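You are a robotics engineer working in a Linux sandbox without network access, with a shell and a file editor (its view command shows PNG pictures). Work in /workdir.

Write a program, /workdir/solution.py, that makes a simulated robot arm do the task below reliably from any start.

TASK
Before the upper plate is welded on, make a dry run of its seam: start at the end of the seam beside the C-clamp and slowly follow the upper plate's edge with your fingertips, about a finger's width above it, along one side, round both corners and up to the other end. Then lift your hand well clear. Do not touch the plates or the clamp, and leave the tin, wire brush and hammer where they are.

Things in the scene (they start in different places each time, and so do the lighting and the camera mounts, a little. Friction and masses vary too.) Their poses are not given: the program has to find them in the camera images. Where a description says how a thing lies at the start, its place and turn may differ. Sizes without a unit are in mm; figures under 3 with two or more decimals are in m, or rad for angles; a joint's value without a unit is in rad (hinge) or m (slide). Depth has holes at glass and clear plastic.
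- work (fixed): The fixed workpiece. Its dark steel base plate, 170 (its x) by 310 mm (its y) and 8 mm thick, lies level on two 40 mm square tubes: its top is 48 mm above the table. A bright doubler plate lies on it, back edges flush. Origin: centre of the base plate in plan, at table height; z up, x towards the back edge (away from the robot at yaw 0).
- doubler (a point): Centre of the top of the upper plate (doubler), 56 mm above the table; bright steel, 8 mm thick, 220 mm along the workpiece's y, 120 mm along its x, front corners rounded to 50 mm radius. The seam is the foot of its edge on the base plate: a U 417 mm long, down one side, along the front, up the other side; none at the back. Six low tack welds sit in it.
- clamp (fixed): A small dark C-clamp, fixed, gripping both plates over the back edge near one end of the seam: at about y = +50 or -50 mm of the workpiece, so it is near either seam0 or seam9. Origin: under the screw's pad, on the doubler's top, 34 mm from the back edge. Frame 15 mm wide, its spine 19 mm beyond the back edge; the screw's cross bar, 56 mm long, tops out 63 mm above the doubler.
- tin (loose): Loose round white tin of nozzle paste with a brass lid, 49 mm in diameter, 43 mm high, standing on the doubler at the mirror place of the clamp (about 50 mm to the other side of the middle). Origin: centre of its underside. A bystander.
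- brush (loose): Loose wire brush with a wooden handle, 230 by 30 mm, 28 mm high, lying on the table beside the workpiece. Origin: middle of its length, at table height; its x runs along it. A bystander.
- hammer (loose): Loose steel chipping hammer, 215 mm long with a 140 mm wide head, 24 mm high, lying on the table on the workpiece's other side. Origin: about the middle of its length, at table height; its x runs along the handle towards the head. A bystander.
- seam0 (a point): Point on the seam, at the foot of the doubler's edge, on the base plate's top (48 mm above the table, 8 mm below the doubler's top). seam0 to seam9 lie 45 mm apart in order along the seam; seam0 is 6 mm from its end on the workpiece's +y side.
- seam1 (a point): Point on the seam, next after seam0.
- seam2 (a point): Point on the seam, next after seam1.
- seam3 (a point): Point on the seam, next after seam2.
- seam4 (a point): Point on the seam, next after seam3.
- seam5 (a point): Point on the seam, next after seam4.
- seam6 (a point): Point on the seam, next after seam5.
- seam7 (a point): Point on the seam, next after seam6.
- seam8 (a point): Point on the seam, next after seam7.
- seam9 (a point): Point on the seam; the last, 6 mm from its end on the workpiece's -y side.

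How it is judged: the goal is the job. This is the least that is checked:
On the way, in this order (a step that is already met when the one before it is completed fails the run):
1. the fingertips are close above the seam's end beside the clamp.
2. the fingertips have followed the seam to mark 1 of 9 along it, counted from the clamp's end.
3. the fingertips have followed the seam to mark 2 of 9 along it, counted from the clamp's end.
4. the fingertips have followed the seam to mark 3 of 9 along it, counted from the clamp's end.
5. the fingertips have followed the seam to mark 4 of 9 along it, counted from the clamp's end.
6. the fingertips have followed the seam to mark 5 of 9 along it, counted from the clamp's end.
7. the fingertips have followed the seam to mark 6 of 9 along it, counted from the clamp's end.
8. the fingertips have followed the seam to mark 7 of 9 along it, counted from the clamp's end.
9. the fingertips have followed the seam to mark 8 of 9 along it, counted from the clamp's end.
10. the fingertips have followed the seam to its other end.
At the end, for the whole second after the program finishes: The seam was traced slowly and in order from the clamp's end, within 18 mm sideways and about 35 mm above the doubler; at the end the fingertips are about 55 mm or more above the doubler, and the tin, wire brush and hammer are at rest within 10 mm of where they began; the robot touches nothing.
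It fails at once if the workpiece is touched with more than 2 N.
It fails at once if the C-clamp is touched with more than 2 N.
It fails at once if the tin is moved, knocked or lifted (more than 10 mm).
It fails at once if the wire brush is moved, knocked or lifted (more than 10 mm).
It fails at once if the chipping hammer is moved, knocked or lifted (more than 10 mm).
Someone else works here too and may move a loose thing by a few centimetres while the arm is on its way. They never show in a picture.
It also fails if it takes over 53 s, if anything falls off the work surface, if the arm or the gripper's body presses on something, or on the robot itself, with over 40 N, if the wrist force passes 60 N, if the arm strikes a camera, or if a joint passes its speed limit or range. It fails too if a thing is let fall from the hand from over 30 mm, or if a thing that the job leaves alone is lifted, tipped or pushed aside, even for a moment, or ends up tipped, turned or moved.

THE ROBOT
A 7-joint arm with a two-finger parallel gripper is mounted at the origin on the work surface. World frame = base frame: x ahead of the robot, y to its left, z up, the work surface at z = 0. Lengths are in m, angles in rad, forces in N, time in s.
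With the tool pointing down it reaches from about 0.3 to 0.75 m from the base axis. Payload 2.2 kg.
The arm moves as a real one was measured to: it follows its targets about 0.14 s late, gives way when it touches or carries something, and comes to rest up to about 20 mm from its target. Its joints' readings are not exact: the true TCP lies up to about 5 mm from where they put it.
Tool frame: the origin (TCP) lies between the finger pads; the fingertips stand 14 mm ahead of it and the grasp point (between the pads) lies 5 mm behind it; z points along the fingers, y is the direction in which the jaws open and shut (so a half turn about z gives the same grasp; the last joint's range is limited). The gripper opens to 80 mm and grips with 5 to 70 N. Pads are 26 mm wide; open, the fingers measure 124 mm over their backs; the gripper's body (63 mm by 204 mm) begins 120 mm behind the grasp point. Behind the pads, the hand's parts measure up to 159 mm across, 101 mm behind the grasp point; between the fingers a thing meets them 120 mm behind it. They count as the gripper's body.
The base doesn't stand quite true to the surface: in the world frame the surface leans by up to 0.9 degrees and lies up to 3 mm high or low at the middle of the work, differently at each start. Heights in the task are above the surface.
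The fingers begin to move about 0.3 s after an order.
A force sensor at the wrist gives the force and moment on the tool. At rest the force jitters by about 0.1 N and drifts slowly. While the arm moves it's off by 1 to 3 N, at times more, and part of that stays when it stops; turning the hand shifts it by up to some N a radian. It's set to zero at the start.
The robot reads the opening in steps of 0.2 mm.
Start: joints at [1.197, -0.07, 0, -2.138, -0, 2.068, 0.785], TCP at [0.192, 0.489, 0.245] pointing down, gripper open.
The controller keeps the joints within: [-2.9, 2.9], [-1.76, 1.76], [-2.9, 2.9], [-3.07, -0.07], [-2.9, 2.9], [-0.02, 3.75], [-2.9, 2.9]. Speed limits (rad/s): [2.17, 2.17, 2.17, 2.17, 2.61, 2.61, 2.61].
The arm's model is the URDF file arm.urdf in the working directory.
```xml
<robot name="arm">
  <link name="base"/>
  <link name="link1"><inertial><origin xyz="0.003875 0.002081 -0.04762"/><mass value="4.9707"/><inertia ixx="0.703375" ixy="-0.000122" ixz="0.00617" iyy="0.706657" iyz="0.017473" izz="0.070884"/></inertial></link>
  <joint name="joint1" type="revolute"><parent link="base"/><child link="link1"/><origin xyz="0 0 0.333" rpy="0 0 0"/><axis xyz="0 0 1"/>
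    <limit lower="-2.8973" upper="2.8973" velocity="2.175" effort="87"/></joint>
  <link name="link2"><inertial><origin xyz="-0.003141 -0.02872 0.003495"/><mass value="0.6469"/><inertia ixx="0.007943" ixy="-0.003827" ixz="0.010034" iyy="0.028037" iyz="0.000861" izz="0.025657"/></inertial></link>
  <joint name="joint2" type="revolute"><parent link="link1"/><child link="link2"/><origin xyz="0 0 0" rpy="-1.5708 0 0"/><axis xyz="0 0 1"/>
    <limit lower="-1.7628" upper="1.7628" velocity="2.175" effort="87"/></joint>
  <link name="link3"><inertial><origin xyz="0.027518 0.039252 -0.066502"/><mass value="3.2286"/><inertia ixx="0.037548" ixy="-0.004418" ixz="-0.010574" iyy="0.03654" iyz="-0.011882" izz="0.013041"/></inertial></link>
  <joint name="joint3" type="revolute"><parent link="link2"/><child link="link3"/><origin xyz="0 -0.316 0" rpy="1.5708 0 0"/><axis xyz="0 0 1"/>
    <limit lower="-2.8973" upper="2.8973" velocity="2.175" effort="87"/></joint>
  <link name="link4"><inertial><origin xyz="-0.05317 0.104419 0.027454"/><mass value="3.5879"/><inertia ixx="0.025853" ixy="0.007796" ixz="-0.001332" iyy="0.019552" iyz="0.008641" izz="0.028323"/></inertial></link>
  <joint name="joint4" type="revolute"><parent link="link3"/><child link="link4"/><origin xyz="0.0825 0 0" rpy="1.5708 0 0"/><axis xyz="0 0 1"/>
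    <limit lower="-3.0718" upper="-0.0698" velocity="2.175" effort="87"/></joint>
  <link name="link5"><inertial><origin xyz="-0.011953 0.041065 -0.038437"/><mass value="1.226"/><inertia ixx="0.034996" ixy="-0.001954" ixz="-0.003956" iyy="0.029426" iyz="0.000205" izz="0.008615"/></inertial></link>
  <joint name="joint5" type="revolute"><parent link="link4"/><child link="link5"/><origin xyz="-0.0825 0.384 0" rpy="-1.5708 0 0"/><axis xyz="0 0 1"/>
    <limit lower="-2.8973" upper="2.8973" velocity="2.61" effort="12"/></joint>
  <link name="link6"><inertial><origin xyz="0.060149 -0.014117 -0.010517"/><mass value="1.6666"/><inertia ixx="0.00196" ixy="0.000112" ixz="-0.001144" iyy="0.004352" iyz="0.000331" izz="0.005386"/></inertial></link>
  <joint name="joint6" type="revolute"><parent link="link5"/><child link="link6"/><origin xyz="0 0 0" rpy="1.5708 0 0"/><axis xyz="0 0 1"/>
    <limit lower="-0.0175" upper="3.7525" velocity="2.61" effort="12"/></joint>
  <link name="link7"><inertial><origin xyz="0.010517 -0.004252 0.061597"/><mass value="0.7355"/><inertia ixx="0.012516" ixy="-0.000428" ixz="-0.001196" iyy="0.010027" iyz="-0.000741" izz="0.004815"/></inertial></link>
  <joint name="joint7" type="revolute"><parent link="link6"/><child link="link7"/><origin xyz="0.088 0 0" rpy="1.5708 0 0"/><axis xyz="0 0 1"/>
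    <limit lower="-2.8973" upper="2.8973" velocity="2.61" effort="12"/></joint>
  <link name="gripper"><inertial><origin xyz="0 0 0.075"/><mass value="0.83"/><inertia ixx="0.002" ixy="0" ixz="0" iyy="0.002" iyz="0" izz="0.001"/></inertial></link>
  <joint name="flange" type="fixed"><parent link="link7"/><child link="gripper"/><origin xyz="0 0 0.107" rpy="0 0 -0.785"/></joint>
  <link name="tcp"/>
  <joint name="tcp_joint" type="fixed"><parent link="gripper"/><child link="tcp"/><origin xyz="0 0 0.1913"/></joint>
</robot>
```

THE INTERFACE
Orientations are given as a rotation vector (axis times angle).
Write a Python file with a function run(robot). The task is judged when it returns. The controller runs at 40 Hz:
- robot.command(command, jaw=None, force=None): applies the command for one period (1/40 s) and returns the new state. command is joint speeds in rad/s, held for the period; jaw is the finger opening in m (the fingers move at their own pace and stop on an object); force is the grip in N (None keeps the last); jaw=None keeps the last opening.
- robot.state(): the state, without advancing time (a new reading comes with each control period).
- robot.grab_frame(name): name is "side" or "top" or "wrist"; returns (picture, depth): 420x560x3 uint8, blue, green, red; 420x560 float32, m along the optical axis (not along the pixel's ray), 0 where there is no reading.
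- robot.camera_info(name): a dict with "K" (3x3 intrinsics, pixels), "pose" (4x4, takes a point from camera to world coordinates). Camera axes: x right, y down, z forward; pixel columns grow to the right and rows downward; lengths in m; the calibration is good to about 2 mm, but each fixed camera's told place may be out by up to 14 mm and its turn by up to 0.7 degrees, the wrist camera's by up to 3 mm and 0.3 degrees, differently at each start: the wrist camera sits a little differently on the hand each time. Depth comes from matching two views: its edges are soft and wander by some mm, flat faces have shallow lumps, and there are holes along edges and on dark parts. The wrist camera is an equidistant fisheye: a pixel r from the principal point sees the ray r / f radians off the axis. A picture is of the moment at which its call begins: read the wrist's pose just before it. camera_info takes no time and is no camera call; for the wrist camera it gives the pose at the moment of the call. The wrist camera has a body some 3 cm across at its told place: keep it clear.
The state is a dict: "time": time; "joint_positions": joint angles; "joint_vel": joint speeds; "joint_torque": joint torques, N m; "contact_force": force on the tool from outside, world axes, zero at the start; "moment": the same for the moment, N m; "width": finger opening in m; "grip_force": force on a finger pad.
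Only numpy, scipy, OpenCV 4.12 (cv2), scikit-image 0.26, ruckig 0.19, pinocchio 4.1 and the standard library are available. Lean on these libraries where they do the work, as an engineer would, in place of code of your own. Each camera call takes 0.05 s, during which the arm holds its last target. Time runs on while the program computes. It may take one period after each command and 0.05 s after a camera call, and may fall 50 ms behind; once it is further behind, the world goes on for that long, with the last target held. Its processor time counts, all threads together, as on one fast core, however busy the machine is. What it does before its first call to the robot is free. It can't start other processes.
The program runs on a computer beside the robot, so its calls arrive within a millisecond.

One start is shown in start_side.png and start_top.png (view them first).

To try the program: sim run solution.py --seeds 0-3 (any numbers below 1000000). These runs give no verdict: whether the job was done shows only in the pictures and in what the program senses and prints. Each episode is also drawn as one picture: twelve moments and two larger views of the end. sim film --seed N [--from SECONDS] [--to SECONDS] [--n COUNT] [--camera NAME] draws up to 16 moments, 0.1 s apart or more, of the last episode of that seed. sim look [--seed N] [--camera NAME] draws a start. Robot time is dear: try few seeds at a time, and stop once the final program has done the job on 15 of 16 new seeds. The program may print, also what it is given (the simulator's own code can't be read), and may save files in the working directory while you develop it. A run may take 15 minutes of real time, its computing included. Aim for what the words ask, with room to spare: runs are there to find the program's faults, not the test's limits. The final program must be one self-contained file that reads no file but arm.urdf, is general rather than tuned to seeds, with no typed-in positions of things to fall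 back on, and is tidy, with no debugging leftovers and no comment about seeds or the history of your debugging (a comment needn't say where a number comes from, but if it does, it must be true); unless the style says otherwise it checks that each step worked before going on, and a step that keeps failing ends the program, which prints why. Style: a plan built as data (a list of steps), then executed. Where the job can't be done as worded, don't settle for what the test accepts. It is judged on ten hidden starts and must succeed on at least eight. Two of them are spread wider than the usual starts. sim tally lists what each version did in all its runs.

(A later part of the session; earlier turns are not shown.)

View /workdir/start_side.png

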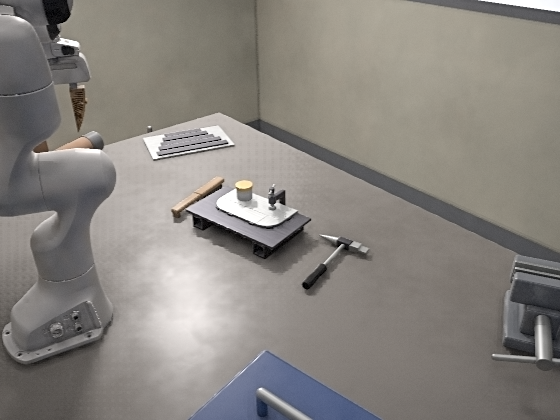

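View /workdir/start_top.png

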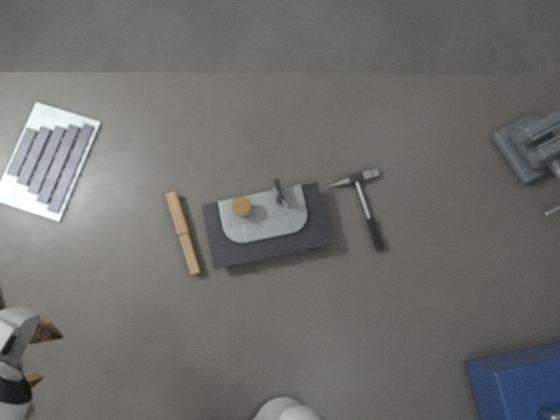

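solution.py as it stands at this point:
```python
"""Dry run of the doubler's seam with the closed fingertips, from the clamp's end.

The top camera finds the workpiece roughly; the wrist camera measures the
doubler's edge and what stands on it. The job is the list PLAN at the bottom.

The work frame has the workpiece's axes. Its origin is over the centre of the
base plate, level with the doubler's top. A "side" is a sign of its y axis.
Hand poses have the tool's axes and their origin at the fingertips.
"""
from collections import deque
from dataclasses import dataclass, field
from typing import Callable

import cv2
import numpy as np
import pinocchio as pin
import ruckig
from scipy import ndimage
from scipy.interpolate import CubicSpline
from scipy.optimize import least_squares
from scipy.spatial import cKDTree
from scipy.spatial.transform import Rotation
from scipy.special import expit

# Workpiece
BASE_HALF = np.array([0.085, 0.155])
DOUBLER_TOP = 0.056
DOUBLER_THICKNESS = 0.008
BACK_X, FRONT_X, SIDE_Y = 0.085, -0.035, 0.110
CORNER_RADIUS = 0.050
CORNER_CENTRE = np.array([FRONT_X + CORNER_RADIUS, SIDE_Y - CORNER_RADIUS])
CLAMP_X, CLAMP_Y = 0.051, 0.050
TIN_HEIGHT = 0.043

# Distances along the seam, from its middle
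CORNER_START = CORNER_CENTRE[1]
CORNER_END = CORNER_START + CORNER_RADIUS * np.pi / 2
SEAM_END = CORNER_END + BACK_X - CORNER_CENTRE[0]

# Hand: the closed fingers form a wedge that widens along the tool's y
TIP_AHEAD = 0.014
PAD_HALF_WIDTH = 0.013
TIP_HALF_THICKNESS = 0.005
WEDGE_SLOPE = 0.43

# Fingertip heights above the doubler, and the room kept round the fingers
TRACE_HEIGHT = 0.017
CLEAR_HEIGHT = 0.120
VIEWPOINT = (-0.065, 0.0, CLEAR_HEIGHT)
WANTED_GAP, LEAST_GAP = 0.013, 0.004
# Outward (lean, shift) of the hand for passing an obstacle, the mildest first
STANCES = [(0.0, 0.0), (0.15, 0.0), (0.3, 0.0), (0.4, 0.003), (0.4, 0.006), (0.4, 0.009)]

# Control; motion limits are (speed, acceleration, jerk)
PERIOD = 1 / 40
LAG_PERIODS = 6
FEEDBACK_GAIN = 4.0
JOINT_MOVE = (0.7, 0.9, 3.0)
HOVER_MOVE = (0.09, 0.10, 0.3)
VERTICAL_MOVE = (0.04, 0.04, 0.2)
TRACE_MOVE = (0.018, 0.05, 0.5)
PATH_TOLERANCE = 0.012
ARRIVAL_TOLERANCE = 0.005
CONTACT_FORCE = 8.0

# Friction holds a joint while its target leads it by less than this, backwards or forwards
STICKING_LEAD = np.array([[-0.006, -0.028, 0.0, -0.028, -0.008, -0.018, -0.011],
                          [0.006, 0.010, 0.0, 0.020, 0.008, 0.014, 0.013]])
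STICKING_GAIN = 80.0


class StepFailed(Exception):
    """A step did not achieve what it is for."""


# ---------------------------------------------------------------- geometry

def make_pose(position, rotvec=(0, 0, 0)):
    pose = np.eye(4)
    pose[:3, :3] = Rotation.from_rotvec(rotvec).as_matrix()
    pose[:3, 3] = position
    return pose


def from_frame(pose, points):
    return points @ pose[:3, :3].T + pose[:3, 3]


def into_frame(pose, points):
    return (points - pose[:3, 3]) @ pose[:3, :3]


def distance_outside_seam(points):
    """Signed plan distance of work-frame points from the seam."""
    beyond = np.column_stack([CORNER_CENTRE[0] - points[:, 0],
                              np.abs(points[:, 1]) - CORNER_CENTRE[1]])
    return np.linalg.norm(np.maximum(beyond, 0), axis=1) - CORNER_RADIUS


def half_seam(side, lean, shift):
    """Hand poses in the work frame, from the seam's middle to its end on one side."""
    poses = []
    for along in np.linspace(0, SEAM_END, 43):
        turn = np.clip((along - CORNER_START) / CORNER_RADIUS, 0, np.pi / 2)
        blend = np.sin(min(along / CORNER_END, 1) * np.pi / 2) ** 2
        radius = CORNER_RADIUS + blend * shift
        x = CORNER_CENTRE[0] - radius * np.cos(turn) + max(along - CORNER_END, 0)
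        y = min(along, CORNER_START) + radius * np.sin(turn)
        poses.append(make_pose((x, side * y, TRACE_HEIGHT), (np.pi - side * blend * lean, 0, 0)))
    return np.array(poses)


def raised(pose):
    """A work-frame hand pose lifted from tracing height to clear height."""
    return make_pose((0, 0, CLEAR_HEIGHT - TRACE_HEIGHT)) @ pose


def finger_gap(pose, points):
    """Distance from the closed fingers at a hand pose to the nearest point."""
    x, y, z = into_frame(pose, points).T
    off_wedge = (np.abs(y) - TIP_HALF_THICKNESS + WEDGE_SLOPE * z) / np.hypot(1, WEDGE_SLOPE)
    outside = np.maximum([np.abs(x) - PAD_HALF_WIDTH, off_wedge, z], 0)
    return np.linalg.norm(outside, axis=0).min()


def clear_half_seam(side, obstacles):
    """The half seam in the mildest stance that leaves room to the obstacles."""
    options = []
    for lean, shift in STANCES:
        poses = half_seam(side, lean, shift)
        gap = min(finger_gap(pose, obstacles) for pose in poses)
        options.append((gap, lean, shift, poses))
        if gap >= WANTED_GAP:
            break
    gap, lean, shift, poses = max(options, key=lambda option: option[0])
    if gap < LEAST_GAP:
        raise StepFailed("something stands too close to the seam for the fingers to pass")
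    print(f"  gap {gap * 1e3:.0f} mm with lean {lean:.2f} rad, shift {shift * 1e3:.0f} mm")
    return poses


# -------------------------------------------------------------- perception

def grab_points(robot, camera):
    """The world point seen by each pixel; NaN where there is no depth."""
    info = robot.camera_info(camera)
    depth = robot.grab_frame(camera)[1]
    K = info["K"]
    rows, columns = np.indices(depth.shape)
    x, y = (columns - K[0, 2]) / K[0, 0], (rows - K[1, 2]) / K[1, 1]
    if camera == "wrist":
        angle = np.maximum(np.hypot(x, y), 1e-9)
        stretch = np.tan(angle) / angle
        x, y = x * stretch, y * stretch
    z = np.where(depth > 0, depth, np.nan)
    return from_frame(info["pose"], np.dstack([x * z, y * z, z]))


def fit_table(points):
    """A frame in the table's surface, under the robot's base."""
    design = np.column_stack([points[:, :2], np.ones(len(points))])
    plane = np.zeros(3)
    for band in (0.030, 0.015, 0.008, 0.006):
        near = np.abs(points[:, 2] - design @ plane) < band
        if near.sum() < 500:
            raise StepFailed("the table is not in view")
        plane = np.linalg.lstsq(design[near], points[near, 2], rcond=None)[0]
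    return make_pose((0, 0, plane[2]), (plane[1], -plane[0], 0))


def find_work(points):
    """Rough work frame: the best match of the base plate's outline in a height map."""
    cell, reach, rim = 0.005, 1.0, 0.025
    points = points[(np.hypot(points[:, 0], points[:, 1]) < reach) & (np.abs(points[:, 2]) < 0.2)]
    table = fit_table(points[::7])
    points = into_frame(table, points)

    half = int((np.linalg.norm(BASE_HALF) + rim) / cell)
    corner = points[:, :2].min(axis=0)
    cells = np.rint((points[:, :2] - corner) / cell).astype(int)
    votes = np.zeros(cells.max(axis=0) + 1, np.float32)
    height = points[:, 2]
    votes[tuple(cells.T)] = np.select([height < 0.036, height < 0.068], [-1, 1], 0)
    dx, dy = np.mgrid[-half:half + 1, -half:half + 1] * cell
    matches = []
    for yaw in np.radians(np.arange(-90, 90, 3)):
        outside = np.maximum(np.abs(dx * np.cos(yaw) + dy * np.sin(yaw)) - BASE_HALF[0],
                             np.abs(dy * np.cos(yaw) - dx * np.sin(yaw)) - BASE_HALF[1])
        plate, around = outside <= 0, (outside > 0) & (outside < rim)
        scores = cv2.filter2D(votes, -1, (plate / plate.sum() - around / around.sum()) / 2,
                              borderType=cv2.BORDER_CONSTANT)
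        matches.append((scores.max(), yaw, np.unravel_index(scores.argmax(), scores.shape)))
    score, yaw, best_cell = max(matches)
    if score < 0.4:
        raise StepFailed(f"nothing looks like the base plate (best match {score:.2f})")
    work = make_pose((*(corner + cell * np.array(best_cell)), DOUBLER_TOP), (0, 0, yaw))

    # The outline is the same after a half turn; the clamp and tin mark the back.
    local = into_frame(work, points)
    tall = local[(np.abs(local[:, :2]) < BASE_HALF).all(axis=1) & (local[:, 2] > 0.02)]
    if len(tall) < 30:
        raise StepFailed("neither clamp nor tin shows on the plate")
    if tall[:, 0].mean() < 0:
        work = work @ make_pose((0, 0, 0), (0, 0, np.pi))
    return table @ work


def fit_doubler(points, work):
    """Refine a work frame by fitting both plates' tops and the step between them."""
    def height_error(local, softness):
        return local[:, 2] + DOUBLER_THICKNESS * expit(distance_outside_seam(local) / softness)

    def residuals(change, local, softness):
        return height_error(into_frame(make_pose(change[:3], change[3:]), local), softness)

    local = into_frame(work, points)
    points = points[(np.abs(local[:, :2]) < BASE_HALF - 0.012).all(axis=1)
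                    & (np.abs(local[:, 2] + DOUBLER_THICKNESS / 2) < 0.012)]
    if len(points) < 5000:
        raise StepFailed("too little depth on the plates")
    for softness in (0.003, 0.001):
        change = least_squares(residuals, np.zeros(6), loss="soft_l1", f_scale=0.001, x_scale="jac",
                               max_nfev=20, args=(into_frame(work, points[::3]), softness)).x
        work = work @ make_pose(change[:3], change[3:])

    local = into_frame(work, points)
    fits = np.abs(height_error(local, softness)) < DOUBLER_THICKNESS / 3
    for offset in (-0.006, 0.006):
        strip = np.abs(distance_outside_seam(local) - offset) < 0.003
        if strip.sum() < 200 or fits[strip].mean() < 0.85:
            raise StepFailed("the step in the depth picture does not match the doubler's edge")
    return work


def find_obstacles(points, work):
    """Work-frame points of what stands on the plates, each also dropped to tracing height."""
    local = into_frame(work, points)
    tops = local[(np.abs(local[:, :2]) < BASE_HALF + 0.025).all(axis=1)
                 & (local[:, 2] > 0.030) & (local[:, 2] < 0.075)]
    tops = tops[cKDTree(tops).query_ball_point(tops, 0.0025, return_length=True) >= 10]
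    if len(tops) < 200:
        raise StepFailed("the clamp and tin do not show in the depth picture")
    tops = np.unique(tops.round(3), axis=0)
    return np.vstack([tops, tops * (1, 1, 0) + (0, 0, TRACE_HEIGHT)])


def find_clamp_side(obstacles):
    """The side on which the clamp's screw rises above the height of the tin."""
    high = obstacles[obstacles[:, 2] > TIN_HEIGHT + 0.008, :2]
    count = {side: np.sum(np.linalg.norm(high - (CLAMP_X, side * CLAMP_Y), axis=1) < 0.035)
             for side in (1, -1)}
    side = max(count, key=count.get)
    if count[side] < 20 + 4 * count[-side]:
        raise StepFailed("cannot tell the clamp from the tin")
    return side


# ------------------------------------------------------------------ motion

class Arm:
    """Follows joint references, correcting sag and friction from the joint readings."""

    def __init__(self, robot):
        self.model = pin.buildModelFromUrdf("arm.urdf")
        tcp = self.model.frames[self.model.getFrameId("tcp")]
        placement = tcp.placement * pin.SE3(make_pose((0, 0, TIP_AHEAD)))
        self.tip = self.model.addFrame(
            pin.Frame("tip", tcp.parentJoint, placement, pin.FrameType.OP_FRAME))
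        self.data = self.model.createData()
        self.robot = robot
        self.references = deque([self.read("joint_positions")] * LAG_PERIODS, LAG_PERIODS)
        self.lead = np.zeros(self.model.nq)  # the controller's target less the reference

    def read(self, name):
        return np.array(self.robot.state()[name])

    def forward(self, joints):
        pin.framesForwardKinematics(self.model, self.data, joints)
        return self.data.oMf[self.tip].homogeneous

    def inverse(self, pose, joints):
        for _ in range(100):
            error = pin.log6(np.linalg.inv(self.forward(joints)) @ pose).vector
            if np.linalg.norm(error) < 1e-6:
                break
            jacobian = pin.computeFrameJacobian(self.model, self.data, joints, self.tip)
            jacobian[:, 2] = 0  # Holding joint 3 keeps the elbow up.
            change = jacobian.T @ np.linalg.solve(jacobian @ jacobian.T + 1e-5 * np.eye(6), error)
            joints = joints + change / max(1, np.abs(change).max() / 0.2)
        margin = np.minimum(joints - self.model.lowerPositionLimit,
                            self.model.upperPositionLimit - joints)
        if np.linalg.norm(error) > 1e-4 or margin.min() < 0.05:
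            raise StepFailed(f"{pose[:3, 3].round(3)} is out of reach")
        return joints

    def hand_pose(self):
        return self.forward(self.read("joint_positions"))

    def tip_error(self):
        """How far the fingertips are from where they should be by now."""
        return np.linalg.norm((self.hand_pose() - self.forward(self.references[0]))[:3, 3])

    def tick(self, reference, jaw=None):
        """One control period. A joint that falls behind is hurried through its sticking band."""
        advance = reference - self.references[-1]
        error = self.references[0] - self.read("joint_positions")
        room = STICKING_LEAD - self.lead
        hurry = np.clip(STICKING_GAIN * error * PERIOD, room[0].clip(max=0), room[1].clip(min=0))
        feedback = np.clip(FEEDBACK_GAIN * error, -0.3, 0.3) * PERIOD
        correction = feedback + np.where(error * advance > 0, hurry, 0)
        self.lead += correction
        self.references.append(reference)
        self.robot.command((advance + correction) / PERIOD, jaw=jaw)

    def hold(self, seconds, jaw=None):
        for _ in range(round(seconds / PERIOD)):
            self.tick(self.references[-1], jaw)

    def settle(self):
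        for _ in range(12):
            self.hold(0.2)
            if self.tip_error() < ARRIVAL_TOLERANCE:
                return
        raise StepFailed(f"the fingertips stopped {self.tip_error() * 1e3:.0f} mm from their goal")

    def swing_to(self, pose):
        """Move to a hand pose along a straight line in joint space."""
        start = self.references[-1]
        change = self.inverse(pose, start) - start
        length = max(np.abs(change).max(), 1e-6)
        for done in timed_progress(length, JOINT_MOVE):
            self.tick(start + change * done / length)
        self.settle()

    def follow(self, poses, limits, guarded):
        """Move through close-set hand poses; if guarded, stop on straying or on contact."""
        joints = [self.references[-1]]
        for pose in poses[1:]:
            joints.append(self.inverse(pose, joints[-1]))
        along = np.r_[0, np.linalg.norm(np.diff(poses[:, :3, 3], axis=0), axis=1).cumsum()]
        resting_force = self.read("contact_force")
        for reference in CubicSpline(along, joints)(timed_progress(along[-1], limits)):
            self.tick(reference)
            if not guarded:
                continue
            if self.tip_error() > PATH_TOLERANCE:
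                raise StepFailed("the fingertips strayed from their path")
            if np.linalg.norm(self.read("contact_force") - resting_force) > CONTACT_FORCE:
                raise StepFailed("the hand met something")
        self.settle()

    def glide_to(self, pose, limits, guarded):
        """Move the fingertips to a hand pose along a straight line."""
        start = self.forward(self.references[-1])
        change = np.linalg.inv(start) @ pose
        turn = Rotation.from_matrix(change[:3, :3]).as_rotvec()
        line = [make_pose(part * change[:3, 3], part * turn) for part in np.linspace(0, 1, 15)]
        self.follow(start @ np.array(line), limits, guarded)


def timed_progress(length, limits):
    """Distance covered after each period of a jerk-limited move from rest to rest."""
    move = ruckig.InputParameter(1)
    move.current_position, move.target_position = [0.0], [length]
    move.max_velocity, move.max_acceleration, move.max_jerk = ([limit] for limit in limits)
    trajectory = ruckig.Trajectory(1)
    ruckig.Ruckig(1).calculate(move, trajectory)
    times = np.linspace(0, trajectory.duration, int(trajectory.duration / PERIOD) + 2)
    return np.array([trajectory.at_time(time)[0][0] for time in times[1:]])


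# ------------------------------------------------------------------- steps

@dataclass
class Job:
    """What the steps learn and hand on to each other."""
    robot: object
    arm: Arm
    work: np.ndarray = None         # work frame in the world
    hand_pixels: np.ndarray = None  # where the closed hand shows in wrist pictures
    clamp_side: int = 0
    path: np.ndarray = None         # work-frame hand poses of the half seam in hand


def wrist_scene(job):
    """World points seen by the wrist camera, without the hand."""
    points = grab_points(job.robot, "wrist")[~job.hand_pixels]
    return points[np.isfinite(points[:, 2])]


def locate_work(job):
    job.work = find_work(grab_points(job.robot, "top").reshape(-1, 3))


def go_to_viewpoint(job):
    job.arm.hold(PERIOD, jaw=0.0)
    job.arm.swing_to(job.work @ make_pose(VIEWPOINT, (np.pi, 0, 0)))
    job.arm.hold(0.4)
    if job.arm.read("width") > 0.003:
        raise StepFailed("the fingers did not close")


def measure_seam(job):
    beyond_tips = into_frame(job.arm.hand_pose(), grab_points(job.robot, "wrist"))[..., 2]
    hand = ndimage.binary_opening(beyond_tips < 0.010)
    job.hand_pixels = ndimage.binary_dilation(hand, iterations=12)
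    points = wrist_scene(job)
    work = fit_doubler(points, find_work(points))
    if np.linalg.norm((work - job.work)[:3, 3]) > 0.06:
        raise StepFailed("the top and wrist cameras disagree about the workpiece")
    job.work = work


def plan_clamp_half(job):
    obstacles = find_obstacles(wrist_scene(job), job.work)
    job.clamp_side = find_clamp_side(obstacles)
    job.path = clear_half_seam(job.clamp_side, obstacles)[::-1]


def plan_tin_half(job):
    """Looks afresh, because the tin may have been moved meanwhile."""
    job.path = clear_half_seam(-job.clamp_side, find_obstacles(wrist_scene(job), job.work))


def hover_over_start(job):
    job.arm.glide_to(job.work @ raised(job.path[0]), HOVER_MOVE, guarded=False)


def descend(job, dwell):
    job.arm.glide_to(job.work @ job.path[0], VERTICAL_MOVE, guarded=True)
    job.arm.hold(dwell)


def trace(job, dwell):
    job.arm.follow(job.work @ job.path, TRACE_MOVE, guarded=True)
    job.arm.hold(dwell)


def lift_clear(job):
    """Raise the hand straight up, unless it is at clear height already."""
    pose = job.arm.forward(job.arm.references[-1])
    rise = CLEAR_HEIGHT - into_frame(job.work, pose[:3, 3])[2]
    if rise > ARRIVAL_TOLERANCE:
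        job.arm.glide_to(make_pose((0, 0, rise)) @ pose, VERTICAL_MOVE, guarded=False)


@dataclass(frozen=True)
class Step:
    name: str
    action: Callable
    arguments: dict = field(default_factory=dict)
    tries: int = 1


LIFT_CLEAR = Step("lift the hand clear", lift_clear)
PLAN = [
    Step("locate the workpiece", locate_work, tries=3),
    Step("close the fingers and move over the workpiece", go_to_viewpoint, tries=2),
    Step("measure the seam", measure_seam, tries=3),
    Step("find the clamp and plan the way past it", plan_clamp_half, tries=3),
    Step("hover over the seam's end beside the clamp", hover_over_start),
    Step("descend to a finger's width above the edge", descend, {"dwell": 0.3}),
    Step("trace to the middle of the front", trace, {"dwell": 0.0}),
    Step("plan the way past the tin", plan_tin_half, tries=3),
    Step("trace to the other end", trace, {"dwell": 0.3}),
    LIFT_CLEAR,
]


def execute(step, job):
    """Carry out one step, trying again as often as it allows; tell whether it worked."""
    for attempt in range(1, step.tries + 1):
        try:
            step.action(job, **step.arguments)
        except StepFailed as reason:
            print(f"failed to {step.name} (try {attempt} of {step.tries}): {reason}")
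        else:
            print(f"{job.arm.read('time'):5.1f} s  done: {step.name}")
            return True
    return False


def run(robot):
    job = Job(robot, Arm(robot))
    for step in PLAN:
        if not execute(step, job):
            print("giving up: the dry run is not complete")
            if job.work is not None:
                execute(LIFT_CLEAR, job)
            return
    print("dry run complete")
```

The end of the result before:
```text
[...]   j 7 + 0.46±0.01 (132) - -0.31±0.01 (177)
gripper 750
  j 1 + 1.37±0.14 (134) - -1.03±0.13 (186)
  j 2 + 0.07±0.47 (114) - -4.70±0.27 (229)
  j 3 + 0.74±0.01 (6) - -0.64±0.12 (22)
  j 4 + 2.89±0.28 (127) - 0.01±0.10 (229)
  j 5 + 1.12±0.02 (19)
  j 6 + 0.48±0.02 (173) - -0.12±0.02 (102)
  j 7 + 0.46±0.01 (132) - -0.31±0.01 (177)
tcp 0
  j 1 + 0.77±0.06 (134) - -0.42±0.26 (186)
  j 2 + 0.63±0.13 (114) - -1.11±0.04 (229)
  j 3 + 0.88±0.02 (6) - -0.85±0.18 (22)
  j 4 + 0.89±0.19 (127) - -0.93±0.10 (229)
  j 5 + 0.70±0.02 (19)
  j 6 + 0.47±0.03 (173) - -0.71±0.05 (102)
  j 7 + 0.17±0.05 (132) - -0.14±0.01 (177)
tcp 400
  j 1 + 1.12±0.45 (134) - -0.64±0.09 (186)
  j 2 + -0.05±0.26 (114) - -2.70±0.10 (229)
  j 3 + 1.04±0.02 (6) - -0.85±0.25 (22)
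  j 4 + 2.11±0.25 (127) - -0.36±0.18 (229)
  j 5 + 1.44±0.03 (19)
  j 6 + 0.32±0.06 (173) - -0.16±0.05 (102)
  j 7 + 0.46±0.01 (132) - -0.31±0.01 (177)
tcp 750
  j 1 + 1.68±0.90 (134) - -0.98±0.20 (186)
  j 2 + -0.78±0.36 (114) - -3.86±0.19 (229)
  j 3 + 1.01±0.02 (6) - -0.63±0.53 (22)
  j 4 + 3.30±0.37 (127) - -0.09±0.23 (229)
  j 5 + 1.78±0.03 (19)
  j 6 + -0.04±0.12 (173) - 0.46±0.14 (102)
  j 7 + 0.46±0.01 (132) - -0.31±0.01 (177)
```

```bash
cd /workdir; python - <<'E'
s=open("solution.py").read()
a=s.index("\n# Friction holds a joint"); b=s.index("\n\nclass StepFailed")
s=s[:a]+s[b:]
s=s.replace("""        self.lead = np.zeros(self.model.nq)  # the controller's target less the reference
""","")
a=s.index("    def tick("); b=s.index("    def hold(")
s=s[:a]+'''    def tick(self, reference, jaw=None):
        """One control period. The arm runs late, so it is compared with an older reference."""
        feedforward = (reference - self.references[-1]) / PERIOD
        feedback = FEEDBACK_GAIN * (self.references[0] - self.read("joint_positions"))
        self.references.append(reference)
        self.robot.command(feedforward + np.clip(feedback, -0.3, 0.3), jaw=jaw)

'''+s[b:]
s=s.replace("TRACE_HEIGHT = 0.017","TRACE_HEIGHT = 0.018").replace("(0.018, 0.05, 0.5)","(0.018, 0.02, 0.2)")
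s=s.replace("""        for reference in CubicSpline""","""        worst_error = 0.0
        for reference in CubicSpline""")
s=s.replace("""            if self.tip_error() > PATH_TOLERANCE:""","""            worst_error = max(worst_error, self.tip_error())
            if worst_error > PATH_TOLERANCE:""")
s=s.replace("""the hand met something")
        self.settle()
""","""the hand met something")
        self.settle()
        if guarded:
            print(f"  kept within {worst_error * 1e3:.1f} mm of the path")
""")
open("solution.py","w").write(s)
E
sed -n 48,70p solution.py
cat solution.py dev/tail.py > dev/rec.py; sim run dev/rec.py --seeds 6 | grep -v done:
(cat solution.py; echo "STANCES=[(0.4,0.006)]"; cat dev/tail.py) > dev/lean.py; sim run dev/lean.py --seeds 8 | grep -v done:; python dev/an.py
```

View /workdir/dev/a.png

```text
CLEAR_HEIGHT = 0.120
VIEWPOINT = (-0.065, 0.0, CLEAR_HEIGHT)
WANTED_GAP, LEAST_GAP = 0.013, 0.004
# Outward (lean, shift) of the hand for passing an obstacle, the mildest first
STANCES = [(0.0, 0.0), (0.15, 0.0), (0.3, 0.0), (0.4, 0.003), (0.4, 0.006), (0.4, 0.009)]

# Control; motion limits are (speed, acceleration, jerk)
PERIOD = 1 / 40
LAG_PERIODS = 6
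FEEDBACK_GAIN = 4.0
JOINT_MOVE = (0.7, 0.9, 3.0)
HOVER_MOVE = (0.09, 0.10, 0.3)
VERTICAL_MOVE = (0.04, 0.04, 0.2)
TRACE_MOVE = (0.018, 0.02, 0.2)
PATH_TOLERANCE = 0.012
ARRIVAL_TOLERANCE = 0.005
CONTACT_FORCE = 8.0


class StepFailed(Exception):
    """A step did not achieve what it is for."""


seed 6: ran (43.63 s, 0.42 s of it while the program computed)
  peaks (forces smoothed over 0.04 s; joint_speed as a share of its limit): {'wrist_N': 0.92, 'joint_speed': 0.32}
  printed:
      gap 19 mm with lean 0.00 rad, shift 0 mm
      kept within 2.6 mm of the path
      kept within 6.2 mm of the path
      gap 17 mm with lean 0.00 rad, shift 0 mm
      kept within 3.0 mm of the path
    dry run complete
seed 6 drawn, picture: /workdir/pics/film_12_6.png
1 run
seed 8: ran (43.8 s, 0.35 s of it while the program computed)
  peaks (forces smoothed over 0.04 s; joint_speed as a share of its limit): {'wrist_N': 0.9, 'joint_speed': 0.32}
  printed:
      gap 49 mm with lean 0.40 rad, shift 6 mm
      kept within 3.3 mm of the path
      kept within 6.0 mm of the path
      gap 38 mm with lean 0.40 rad, shift 6 mm
      kept within 2.5 mm of the path
    dry run complete
seed 8 drawn, picture: /workdir/pics/film_13_8.png
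1 run
dev/r_544_-125.pkl yaw -5 close-range doubler z 0.3
  tin [ 46.5 -49.3  42.2]  tin [ 51.8 -52.1  42.8]  tin [ 52.1 -51.   43.1]  tin [ 58.8 -47.3  43. ]
  lateral -1.3..2.8 height 13.2..20.2 minz 13.1 speed med 18 max 38 end [  84.5 -110.1  119.9]
dev/r_548_88.pkl yaw 14 close-range doubler z 0.2
  tin [ 44.3 -50.5  42.5]  tin [ 51.6 -49.6  42.8]  tin [ 51.5 -47.9  43.1]  tin [ 56.7 -51.4  42.2]
  lateral -0.3..8.2 height 13.2..20.0 minz 13.1 speed med 18 max 37 end [  85.1 -116.5  119.9]
```

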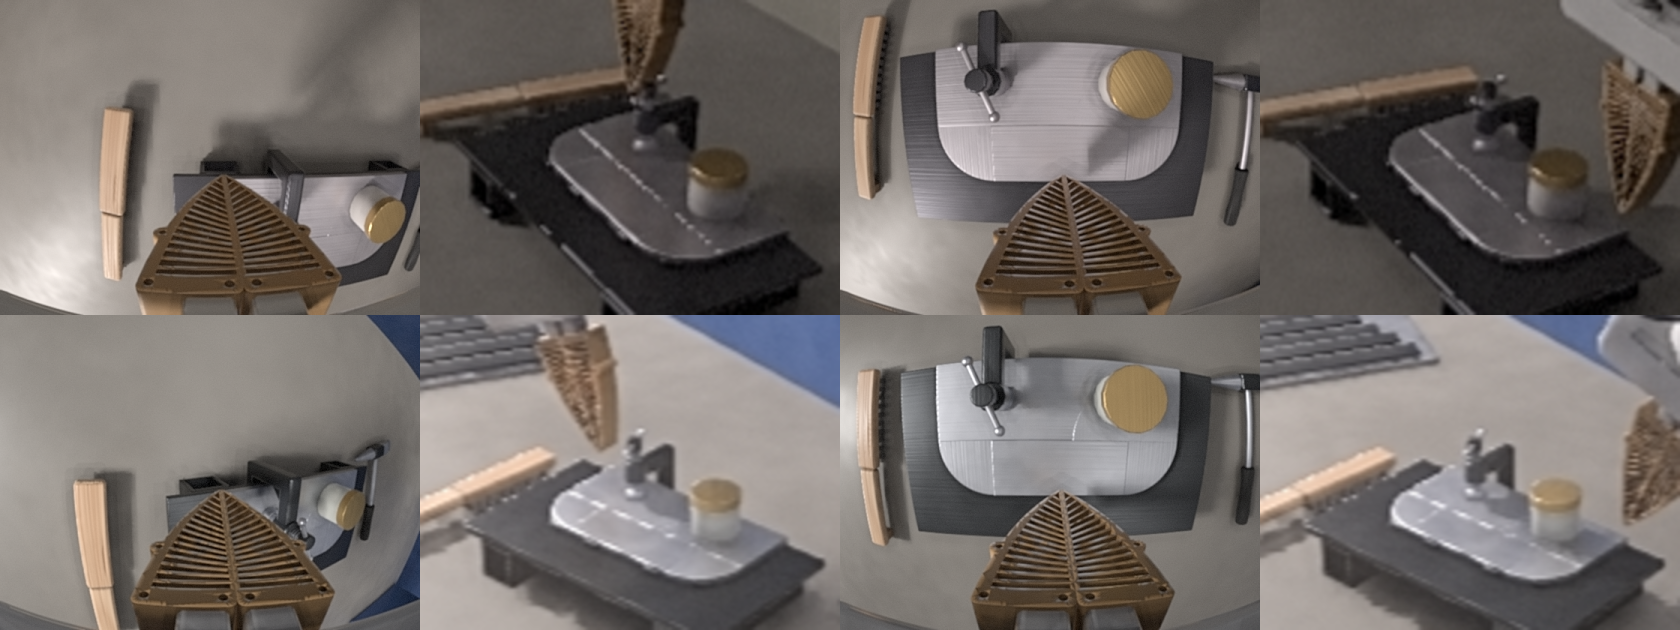

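```bash
cd /workdir; cat > dev/wide.py <<'E'
import pickle,glob,sys
sys.path.insert(0,".")
from solution import *
class R:
    def __init__(s,f=None): s.f=f
    def camera_info(s,n): return s.f[1]
    def grab_frame(s,n): return s.f[2:4]
    def state(s): return {"joint_positions":[1.197,-.07,0,-2.138,0,2.068,.785]}
a=Arm(R());bad=[];n=0
for x in (.40,.5,.6,.64,.68):
  for y in (-.22,0,.22):
    for yaw in (-.9,-.45,0,.45,.9):
      for s in (1,-1):
        W=make_pose((x,y,.056),(0,0,yaw));q=a.references[-1];A=half_seam(s,0,0)[::-1];B=half_seam(-s,0,0);n+=1
        try:
            for P in [make_pose(VIEWPOINT,(np.pi,0,0)),raised(A[0]),*A,*B,raised(B[-1])]: q=a.inverse(W@P,q)
        except StepFailed as e: bad.append((x,y,yaw,round(float(np.hypot(*(W@P)[:2,3])),3)))
print(n,sorted(set(bad)))
rng=np.random.default_rng(0)
for f in sorted(glob.glob("dev/[rp]*_*.pkl")):
    fr=pickle.load(open(f,"rb"))[1];P=grab_points(R(fr[0]),"top");w=find_work(P.reshape(-1,3))
    for ang,h in ((.8,.0),(-.8,.25),(1.4,.4)):
        z=ndimage.gaussian_filter(rng.normal(size=P.shape[:2]),2);T=make_pose((0,0,0),(0,0,ang))
        try: e=np.linalg.inv(T@w)@find_work(from_frame(T,P[z>np.quantile(z,h)]));print((e[:3,3]*1e3).round(),np.degrees(np.arctan2(e[1,0],e[0,0])).round(),end=" | ")
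        except StepFailed as e: print(e,end=" | ")
    print()
E
python dev/wide.py
```

```text
150 [(0.64, -0.22, -0.9, 0.809), (0.64, -0.22, 0, 0.797), (0.64, -0.22, 0.45, 0.808), (0.64, -0.22, 0.45, 0.815), (0.64, -0.22, 0.9, 0.806), (0.64, -0.22, 0.9, 0.81), (0.64, 0.22, -0.9, 0.806), (0.64, 0.22, -0.9, 0.81), (0.64, 0.22, -0.45, 0.808), (0.64, 0.22, -0.45, 0.815), (0.64, 0.22, 0, 0.797), (0.64, 0.22, 0.9, 0.809), (0.68, -0.22, -0.9, 0.808), (0.68, -0.22, -0.9, 0.848), (0.68, -0.22, -0.45, 0.793), (0.68, -0.22, -0.45, 0.82), (0.68, -0.22, 0, 0.806), (0.68, -0.22, 0, 0.833), (0.68, -0.22, 0.45, 0.808), (0.68, -0.22, 0.45, 0.852), (0.68, -0.22, 0.9, 0.807), (0.68, -0.22, 0.9, 0.849), (0.68, 0, -0.9, 0.807), (0.68, 0, -0.9, 0.819), (0.68, 0, -0.45, 0.807), (0.68, 0, 0.45, 0.807), (0.68, 0, 0.9, 0.807), (0.68, 0, 0.9, 0.819), (0.68, 0.22, -0.9, 0.807), (0.68, 0.22, -0.9, 0.849), (0.68, 0.22, -0.45, 0.808), (0.68, 0.22, -0.45, 0.852), (0.68, 0.22, 0, 0.806), (0.68, 0.22, 0, 0.833), (0.68, 0.22, 0.45, 0.793), (0.68, 0.22, 0.45, 0.82), (0.68, 0.22, 0.9, 0.808), (0.68, 0.22, 0.9, 0.848)]
[1. 1. 0.] -1.0 | [-0. -3. -0.] -2.0 | [ 2. -1.  0.] -2.0 | 
[ 2. -2.  0.] -1.0 | [ 2. -2. -0.] -2.0 | [ 3. -2.  0.] 1.0 | 
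[2. 0. 0.] -1.0 | [-1.  2.  0.] 1.0 | [ 1. -1. -0.] 1.0 | 
[-1.  1. -0.] 2.0 | [-3.  1. -0.] 1.0 | [-4. -2. -0.] -2.0 |
```

```bash
cd /workdir; sim run solution.py --seeds 100-107 | grep -v "done:"
```

```text
seed 100: ran (43.28 s, 0.42 s of it while the program computed)
  peaks (forces smoothed over 0.04 s; joint_speed as a share of its limit): {'wrist_N': 0.93, 'joint_speed': 0.32}
  printed:
      gap 20 mm with lean 0.00 rad, shift 0 mm
      kept within 3.0 mm of the path
      kept within 6.6 mm of the path
      gap 18 mm with lean 0.00 rad, shift 0 mm
      kept within 4.7 mm of the path
    dry run complete
seed 101: ran (42.7 s, 0.4 s of it while the program computed)
  peaks (forces smoothed over 0.04 s; joint_speed as a share of its limit): {'wrist_N': 0.93, 'joint_speed': 0.32}
  printed:
      gap 21 mm with lean 0.00 rad, shift 0 mm
      kept within 2.3 mm of the path
      kept within 6.2 mm of the path
      gap 13 mm with lean 0.00 rad, shift 0 mm
      kept within 2.6 mm of the path
    dry run complete
seed 102: ran (43.08 s, 0.38 s of it while the program computed)
  peaks (forces smoothed over 0.04 s; joint_speed as a share of its limit): {'wrist_N': 0.92, 'joint_speed': 0.32}
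  printed:
      gap 21 mm with lean 0.00 rad, shift 0 mm
      kept within 2.2 mm of the path
      kept within 6.1 mm of the path
      gap 18 mm with lean 0.00 rad, shift 0 mm
      kept within 2.7 mm of the path
    dry run complete
seed 103: ran (43.22 s, 0.39 s of it while the program computed)
  peaks (forces smoothed over 0.04 s; joint_speed as a share of its limit): {'wrist_N': 0.97, 'joint_speed': 0.33}
  printed:
      gap 24 mm with lean 0.00 rad, shift 0 mm
      kept within 2.0 mm of the path
      kept within 5.9 mm of the path
      gap 19 mm with lean 0.00 rad, shift 0 mm
      kept within 2.1 mm of the path
    dry run complete
seed 104: ran (43.06 s, 0.36 s of it while the program computed)
  peaks (forces smoothed over 0.04 s; joint_speed as a share of its limit): {'wrist_N': 0.92, 'joint_speed': 0.32}
  printed:
      gap 18 mm with lean 0.00 rad, shift 0 mm
      kept within 3.1 mm of the path
      kept within 6.1 mm of the path
      gap 22 mm with lean 0.00 rad, shift 0 mm
      kept within 4.7 mm of the path
    dry run complete
seed 105: ran (42.38 s, 0.33 s of it while the program computed)
  peaks (forces smoothed over 0.04 s; joint_speed as a share of its limit): {'wrist_N': 0.91, 'joint_speed': 0.33}
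  printed:
      gap 22 mm with lean 0.00 rad, shift 0 mm
      kept within 3.0 mm of the path
      kept within 6.1 mm of the path
      gap 21 mm with lean 0.00 rad, shift 0 mm
      kept within 3.0 mm of the path
    dry run complete
seed 106: ran (43.07 s, 0.37 s of it while the program computed)
  peaks (forces smoothed over 0.04 s; joint_speed as a share of its limit): {'wrist_N': 0.93, 'joint_speed': 0.32}
  printed:
      gap 25 mm with lean 0.00 rad, shift 0 mm
      kept within 2.7 mm of the path
      kept within 6.1 mm of the path
      gap 16 mm with lean 0.00 rad, shift 0 mm
      kept within 3.0 mm of the path
    dry run complete
seed 107: ran (42.94 s, 0.37 s of it while the program computed)
  peaks (forces smoothed over 0.04 s; joint_speed as a share of its limit): {'wrist_N': 0.91, 'joint_speed': 0.32}
  printed:
      gap 25 mm with lean 0.00 rad, shift 0 mm
      kept within 2.1 mm of the path
      kept within 6.0 mm of the path
      gap 22 mm with lean 0.00 rad, shift 0 mm
      kept within 4.7 mm of the path
    dry run complete
seed 100 drawn, picture: /workdir/pics/film_21_100.png
seed 101 drawn, picture: /workdir/pics/film_21_101.png
seed 102 drawn, picture: /workdir/pics/film_21_102.png
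seed 103 drawn, picture: /workdir/pics/film_21_103.png
seed 104 drawn, picture: /workdir/pics/film_21_104.png
seed 105 drawn, picture: /workdir/pics/film_21_105.png
seed 106 drawn, picture: /workdir/pics/film_21_106.png
seed 107 drawn, picture: /workdir/pics/film_21_107.png
8 run
```

```bash
cd /workdir; sim run solution.py --seeds 108-115 | grep -v "done:"
```

View /workdir/pics/film_21_101.png

```text
seed 108: ran (42.94 s, 0.39 s of it while the program computed)
  peaks (forces smoothed over 0.04 s; joint_speed as a share of its limit): {'wrist_N': 0.92, 'joint_speed': 0.32}
  printed:
      gap 25 mm with lean 0.00 rad, shift 0 mm
      kept within 2.3 mm of the path
      kept within 6.2 mm of the path
      gap 22 mm with lean 0.00 rad, shift 0 mm
      kept within 2.7 mm of the path
    dry run complete
seed 109: ran (42.77 s, 0.39 s of it while the program computed)
  peaks (forces smoothed over 0.04 s; joint_speed as a share of its limit): {'wrist_N': 0.91, 'joint_speed': 0.32}
  printed:
      gap 25 mm with lean 0.00 rad, shift 0 mm
      kept within 3.2 mm of the path
      kept within 6.1 mm of the path
      gap 23 mm with lean 0.00 rad, shift 0 mm
      kept within 4.8 mm of the path
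    dry run complete
seed 110: ran (43.15 s, 0.42 s of it while the program computed)
  peaks (forces smoothed over 0.04 s; joint_speed as a share of its limit): {'wrist_N': 0.93, 'joint_speed': 0.33}
  printed:
      gap 17 mm with lean 0.00 rad, shift 0 mm
      kept within 3.4 mm of the path
      kept within 6.3 mm of the path
      gap 19 mm with lean 0.00 rad, shift 0 mm
      kept within 2.9 mm of the path
    dry run complete
seed 111: ran (43.39 s, 0.39 s of it while the program computed)
  peaks (forces smoothed over 0.04 s; joint_speed as a share of its limit): {'wrist_N': 0.91, 'joint_speed': 0.33}
  printed:
      gap 25 mm with lean 0.00 rad, shift 0 mm
      kept within 2.3 mm of the path
      kept within 6.1 mm of the path
      gap 18 mm with lean 0.00 rad, shift 0 mm
      kept within 3.1 mm of the path
    dry run complete
seed 112: ran (42.53 s, 0.38 s of it while the program computed)
  peaks (forces smoothed over 0.04 s; joint_speed as a share of its limit): {'wrist_N': 0.89, 'joint_speed': 0.32}
  printed:
      gap 22 mm with lean 0.00 rad, shift 0 mm
      kept within 2.4 mm of the path
      kept within 5.9 mm of the path
      gap 20 mm with lean 0.00 rad, shift 0 mm
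      kept within 4.7 mm of the path
    dry run complete
seed 113: ran (42.78 s, 0.38 s of it while the program computed)
  peaks (forces smoothed over 0.04 s; joint_speed as a share of its limit): {'wrist_N': 0.91, 'joint_speed': 0.33}
  printed:
      gap 24 mm with lean 0.00 rad, shift 0 mm
      kept within 2.3 mm of the path
      kept within 6.1 mm of the path
      gap 15 mm with lean 0.15 rad, shift 0 mm
      kept within 3.0 mm of the path
    dry run complete
seed 114: ran (43.45 s, 0.35 s of it while the program computed)
  peaks (forces smoothed over 0.04 s; joint_speed as a share of its limit): {'wrist_N': 0.93, 'joint_speed': 0.33}
  printed:
      gap 20 mm with lean 0.00 rad, shift 0 mm
      kept within 2.8 mm of the path
      kept within 6.0 mm of the path
      gap 17 mm with lean 0.00 rad, shift 0 mm
      kept within 2.6 mm of the path
    dry run complete
seed 115: ran (43.24 s, 0.37 s of it while the program computed)
  peaks (forces smoothed over 0.04 s; joint_speed as a share of its limit): {'wrist_N': 0.94, 'joint_speed': 0.32}
  printed:
      gap 23 mm with lean 0.00 rad, shift 0 mm
      kept within 3.2 mm of the path
      kept within 6.0 mm of the path
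      gap 21 mm with lean 0.00 rad, shift 0 mm
      kept within 4.7 mm of the path
    dry run complete
seed 108 drawn, picture: /workdir/pics/film_29_108.png
seed 109 drawn, picture: /workdir/pics/film_29_109.png
seed 110 drawn, picture: /workdir/pics/film_29_110.png
seed 111 drawn, picture: /workdir/pics/film_29_111.png
seed 112 drawn, picture: /workdir/pics/film_29_112.png
seed 113 drawn, picture: /workdir/pics/film_29_113.png
seed 114 drawn, picture: /workdir/pics/film_29_114.png
seed 115 drawn, picture: /workdir/pics/film_29_115.png
8 run
```

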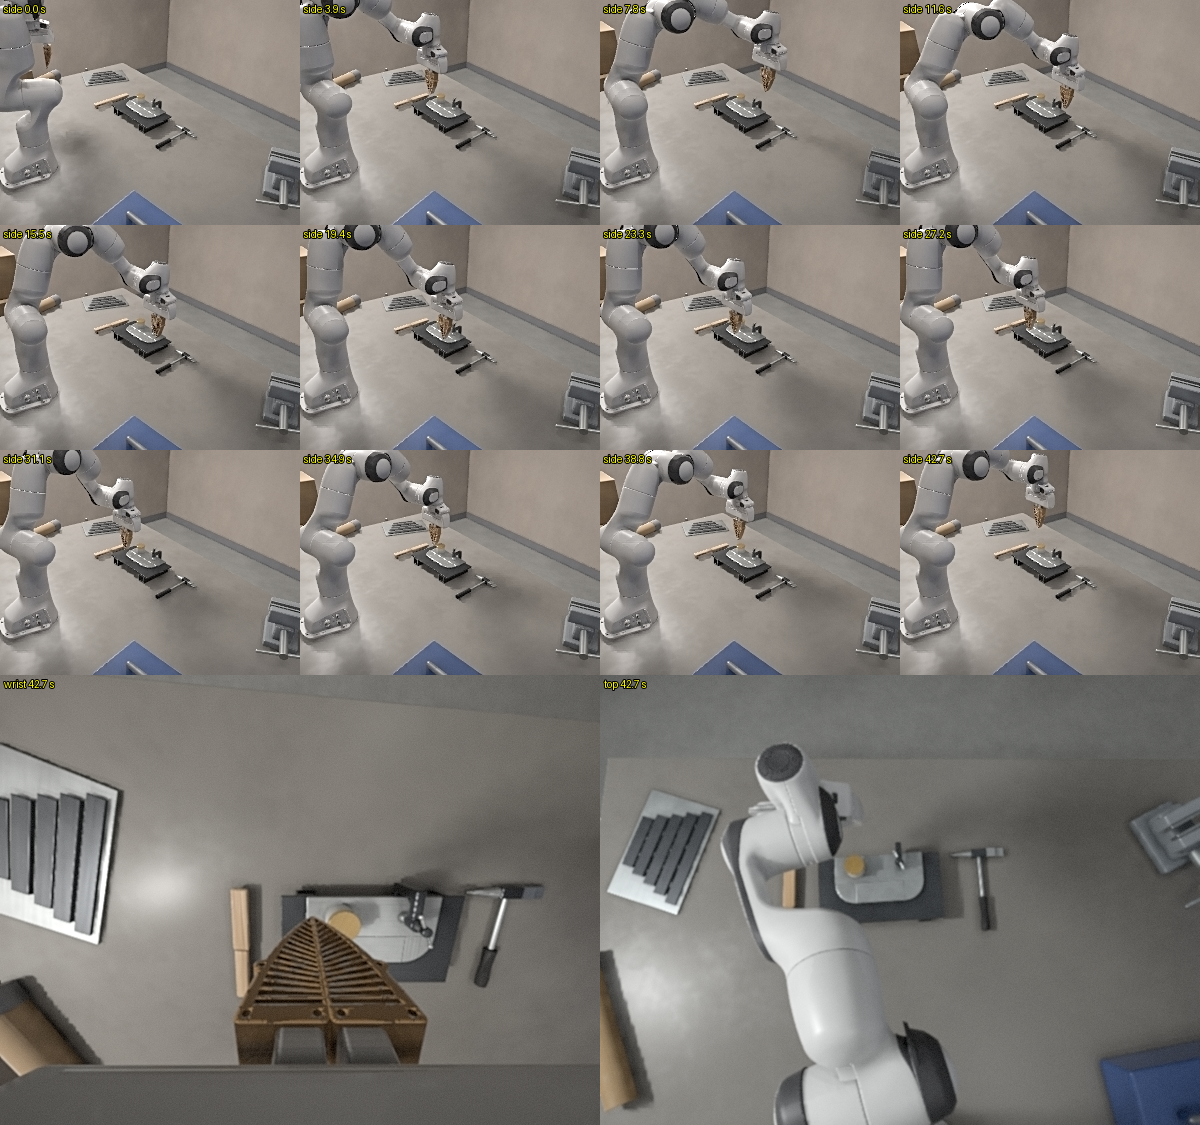

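```bash
cd /workdir; python - <<'E'
import cv2,glob,numpy as np
fs=sorted(glob.glob("pics/film_2[19]_1??.png"))
t=[cv2.imread(f)[830:1060,170:590] for f in fs]
cv2.imwrite("dev/ends.png",np.vstack([np.hstack(t[i:i+4]) for i in range(0,16,4)]))
E
sim tally; grep -n -i "seed\|pickle\|open(" solution.py
```

View /workdir/dev/ends.png

```text
version 1, dev/probe0.py: 1 runs, on seeds 1; peak wrist force 0 N, highest fall 0 mm, largest shift of a thing to be left alone 0 mm
version 2, dev/probe1.py: 2 runs, on seeds 1-2; peak wrist force 1 N, highest fall 0 mm, largest shift of a thing to be left alone 0 mm
version 3, dev/rec.py: 3 runs, on seeds 3-5; peak wrist force 1 N, highest fall 0 mm, largest shift of a thing to be left alone 0 mm
version 4, dev/rec.py: 2 runs, on seeds 6-7; peak wrist force 1 N, highest fall 0 mm, largest shift of a thing to be left alone 0 mm
version 5, dev/lean.py: 1 runs, on seeds 8; peak wrist force 1 N, highest fall 0 mm, largest shift of a thing to be left alone 0 mm
version 6, dev/rec.py: 1 runs, on seeds 6; peak wrist force 1 N, highest fall 0 mm, largest shift of a thing to be left alone 0 mm
version 7, dev/dbg.py: 1 runs, on seeds 6; peak wrist force 1 N, highest fall 0 mm, largest shift of a thing to be left alone 0 mm
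version 8, dev/rec.py: 1 runs, on seeds 6; peak wrist force 1 N, highest fall 0 mm, largest shift of a thing to be left alone 0 mm
version 9, dev/lean.py: 1 runs, on seeds 8; peak wrist force 1 N, highest fall 0 mm, largest shift of a thing to be left alone 0 mm
version 10, solution.py as it stands: 16 runs, on seeds 100-115; peak wrist force 1 N, highest fall 0 mm, largest shift of a thing to be left alone 0 mm
```

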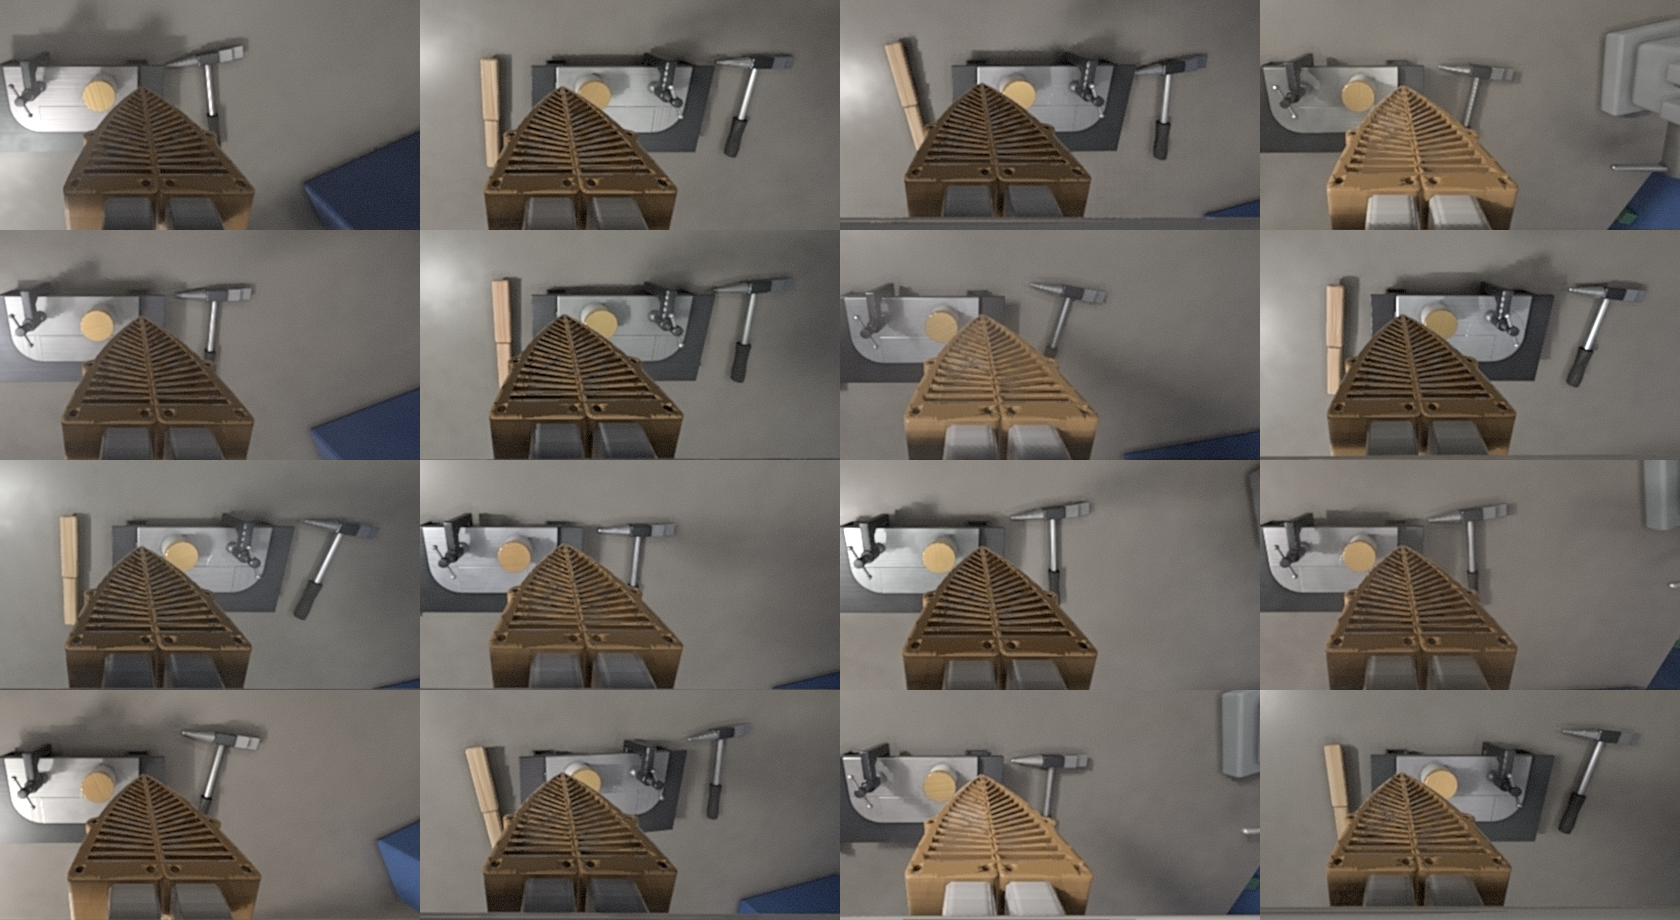

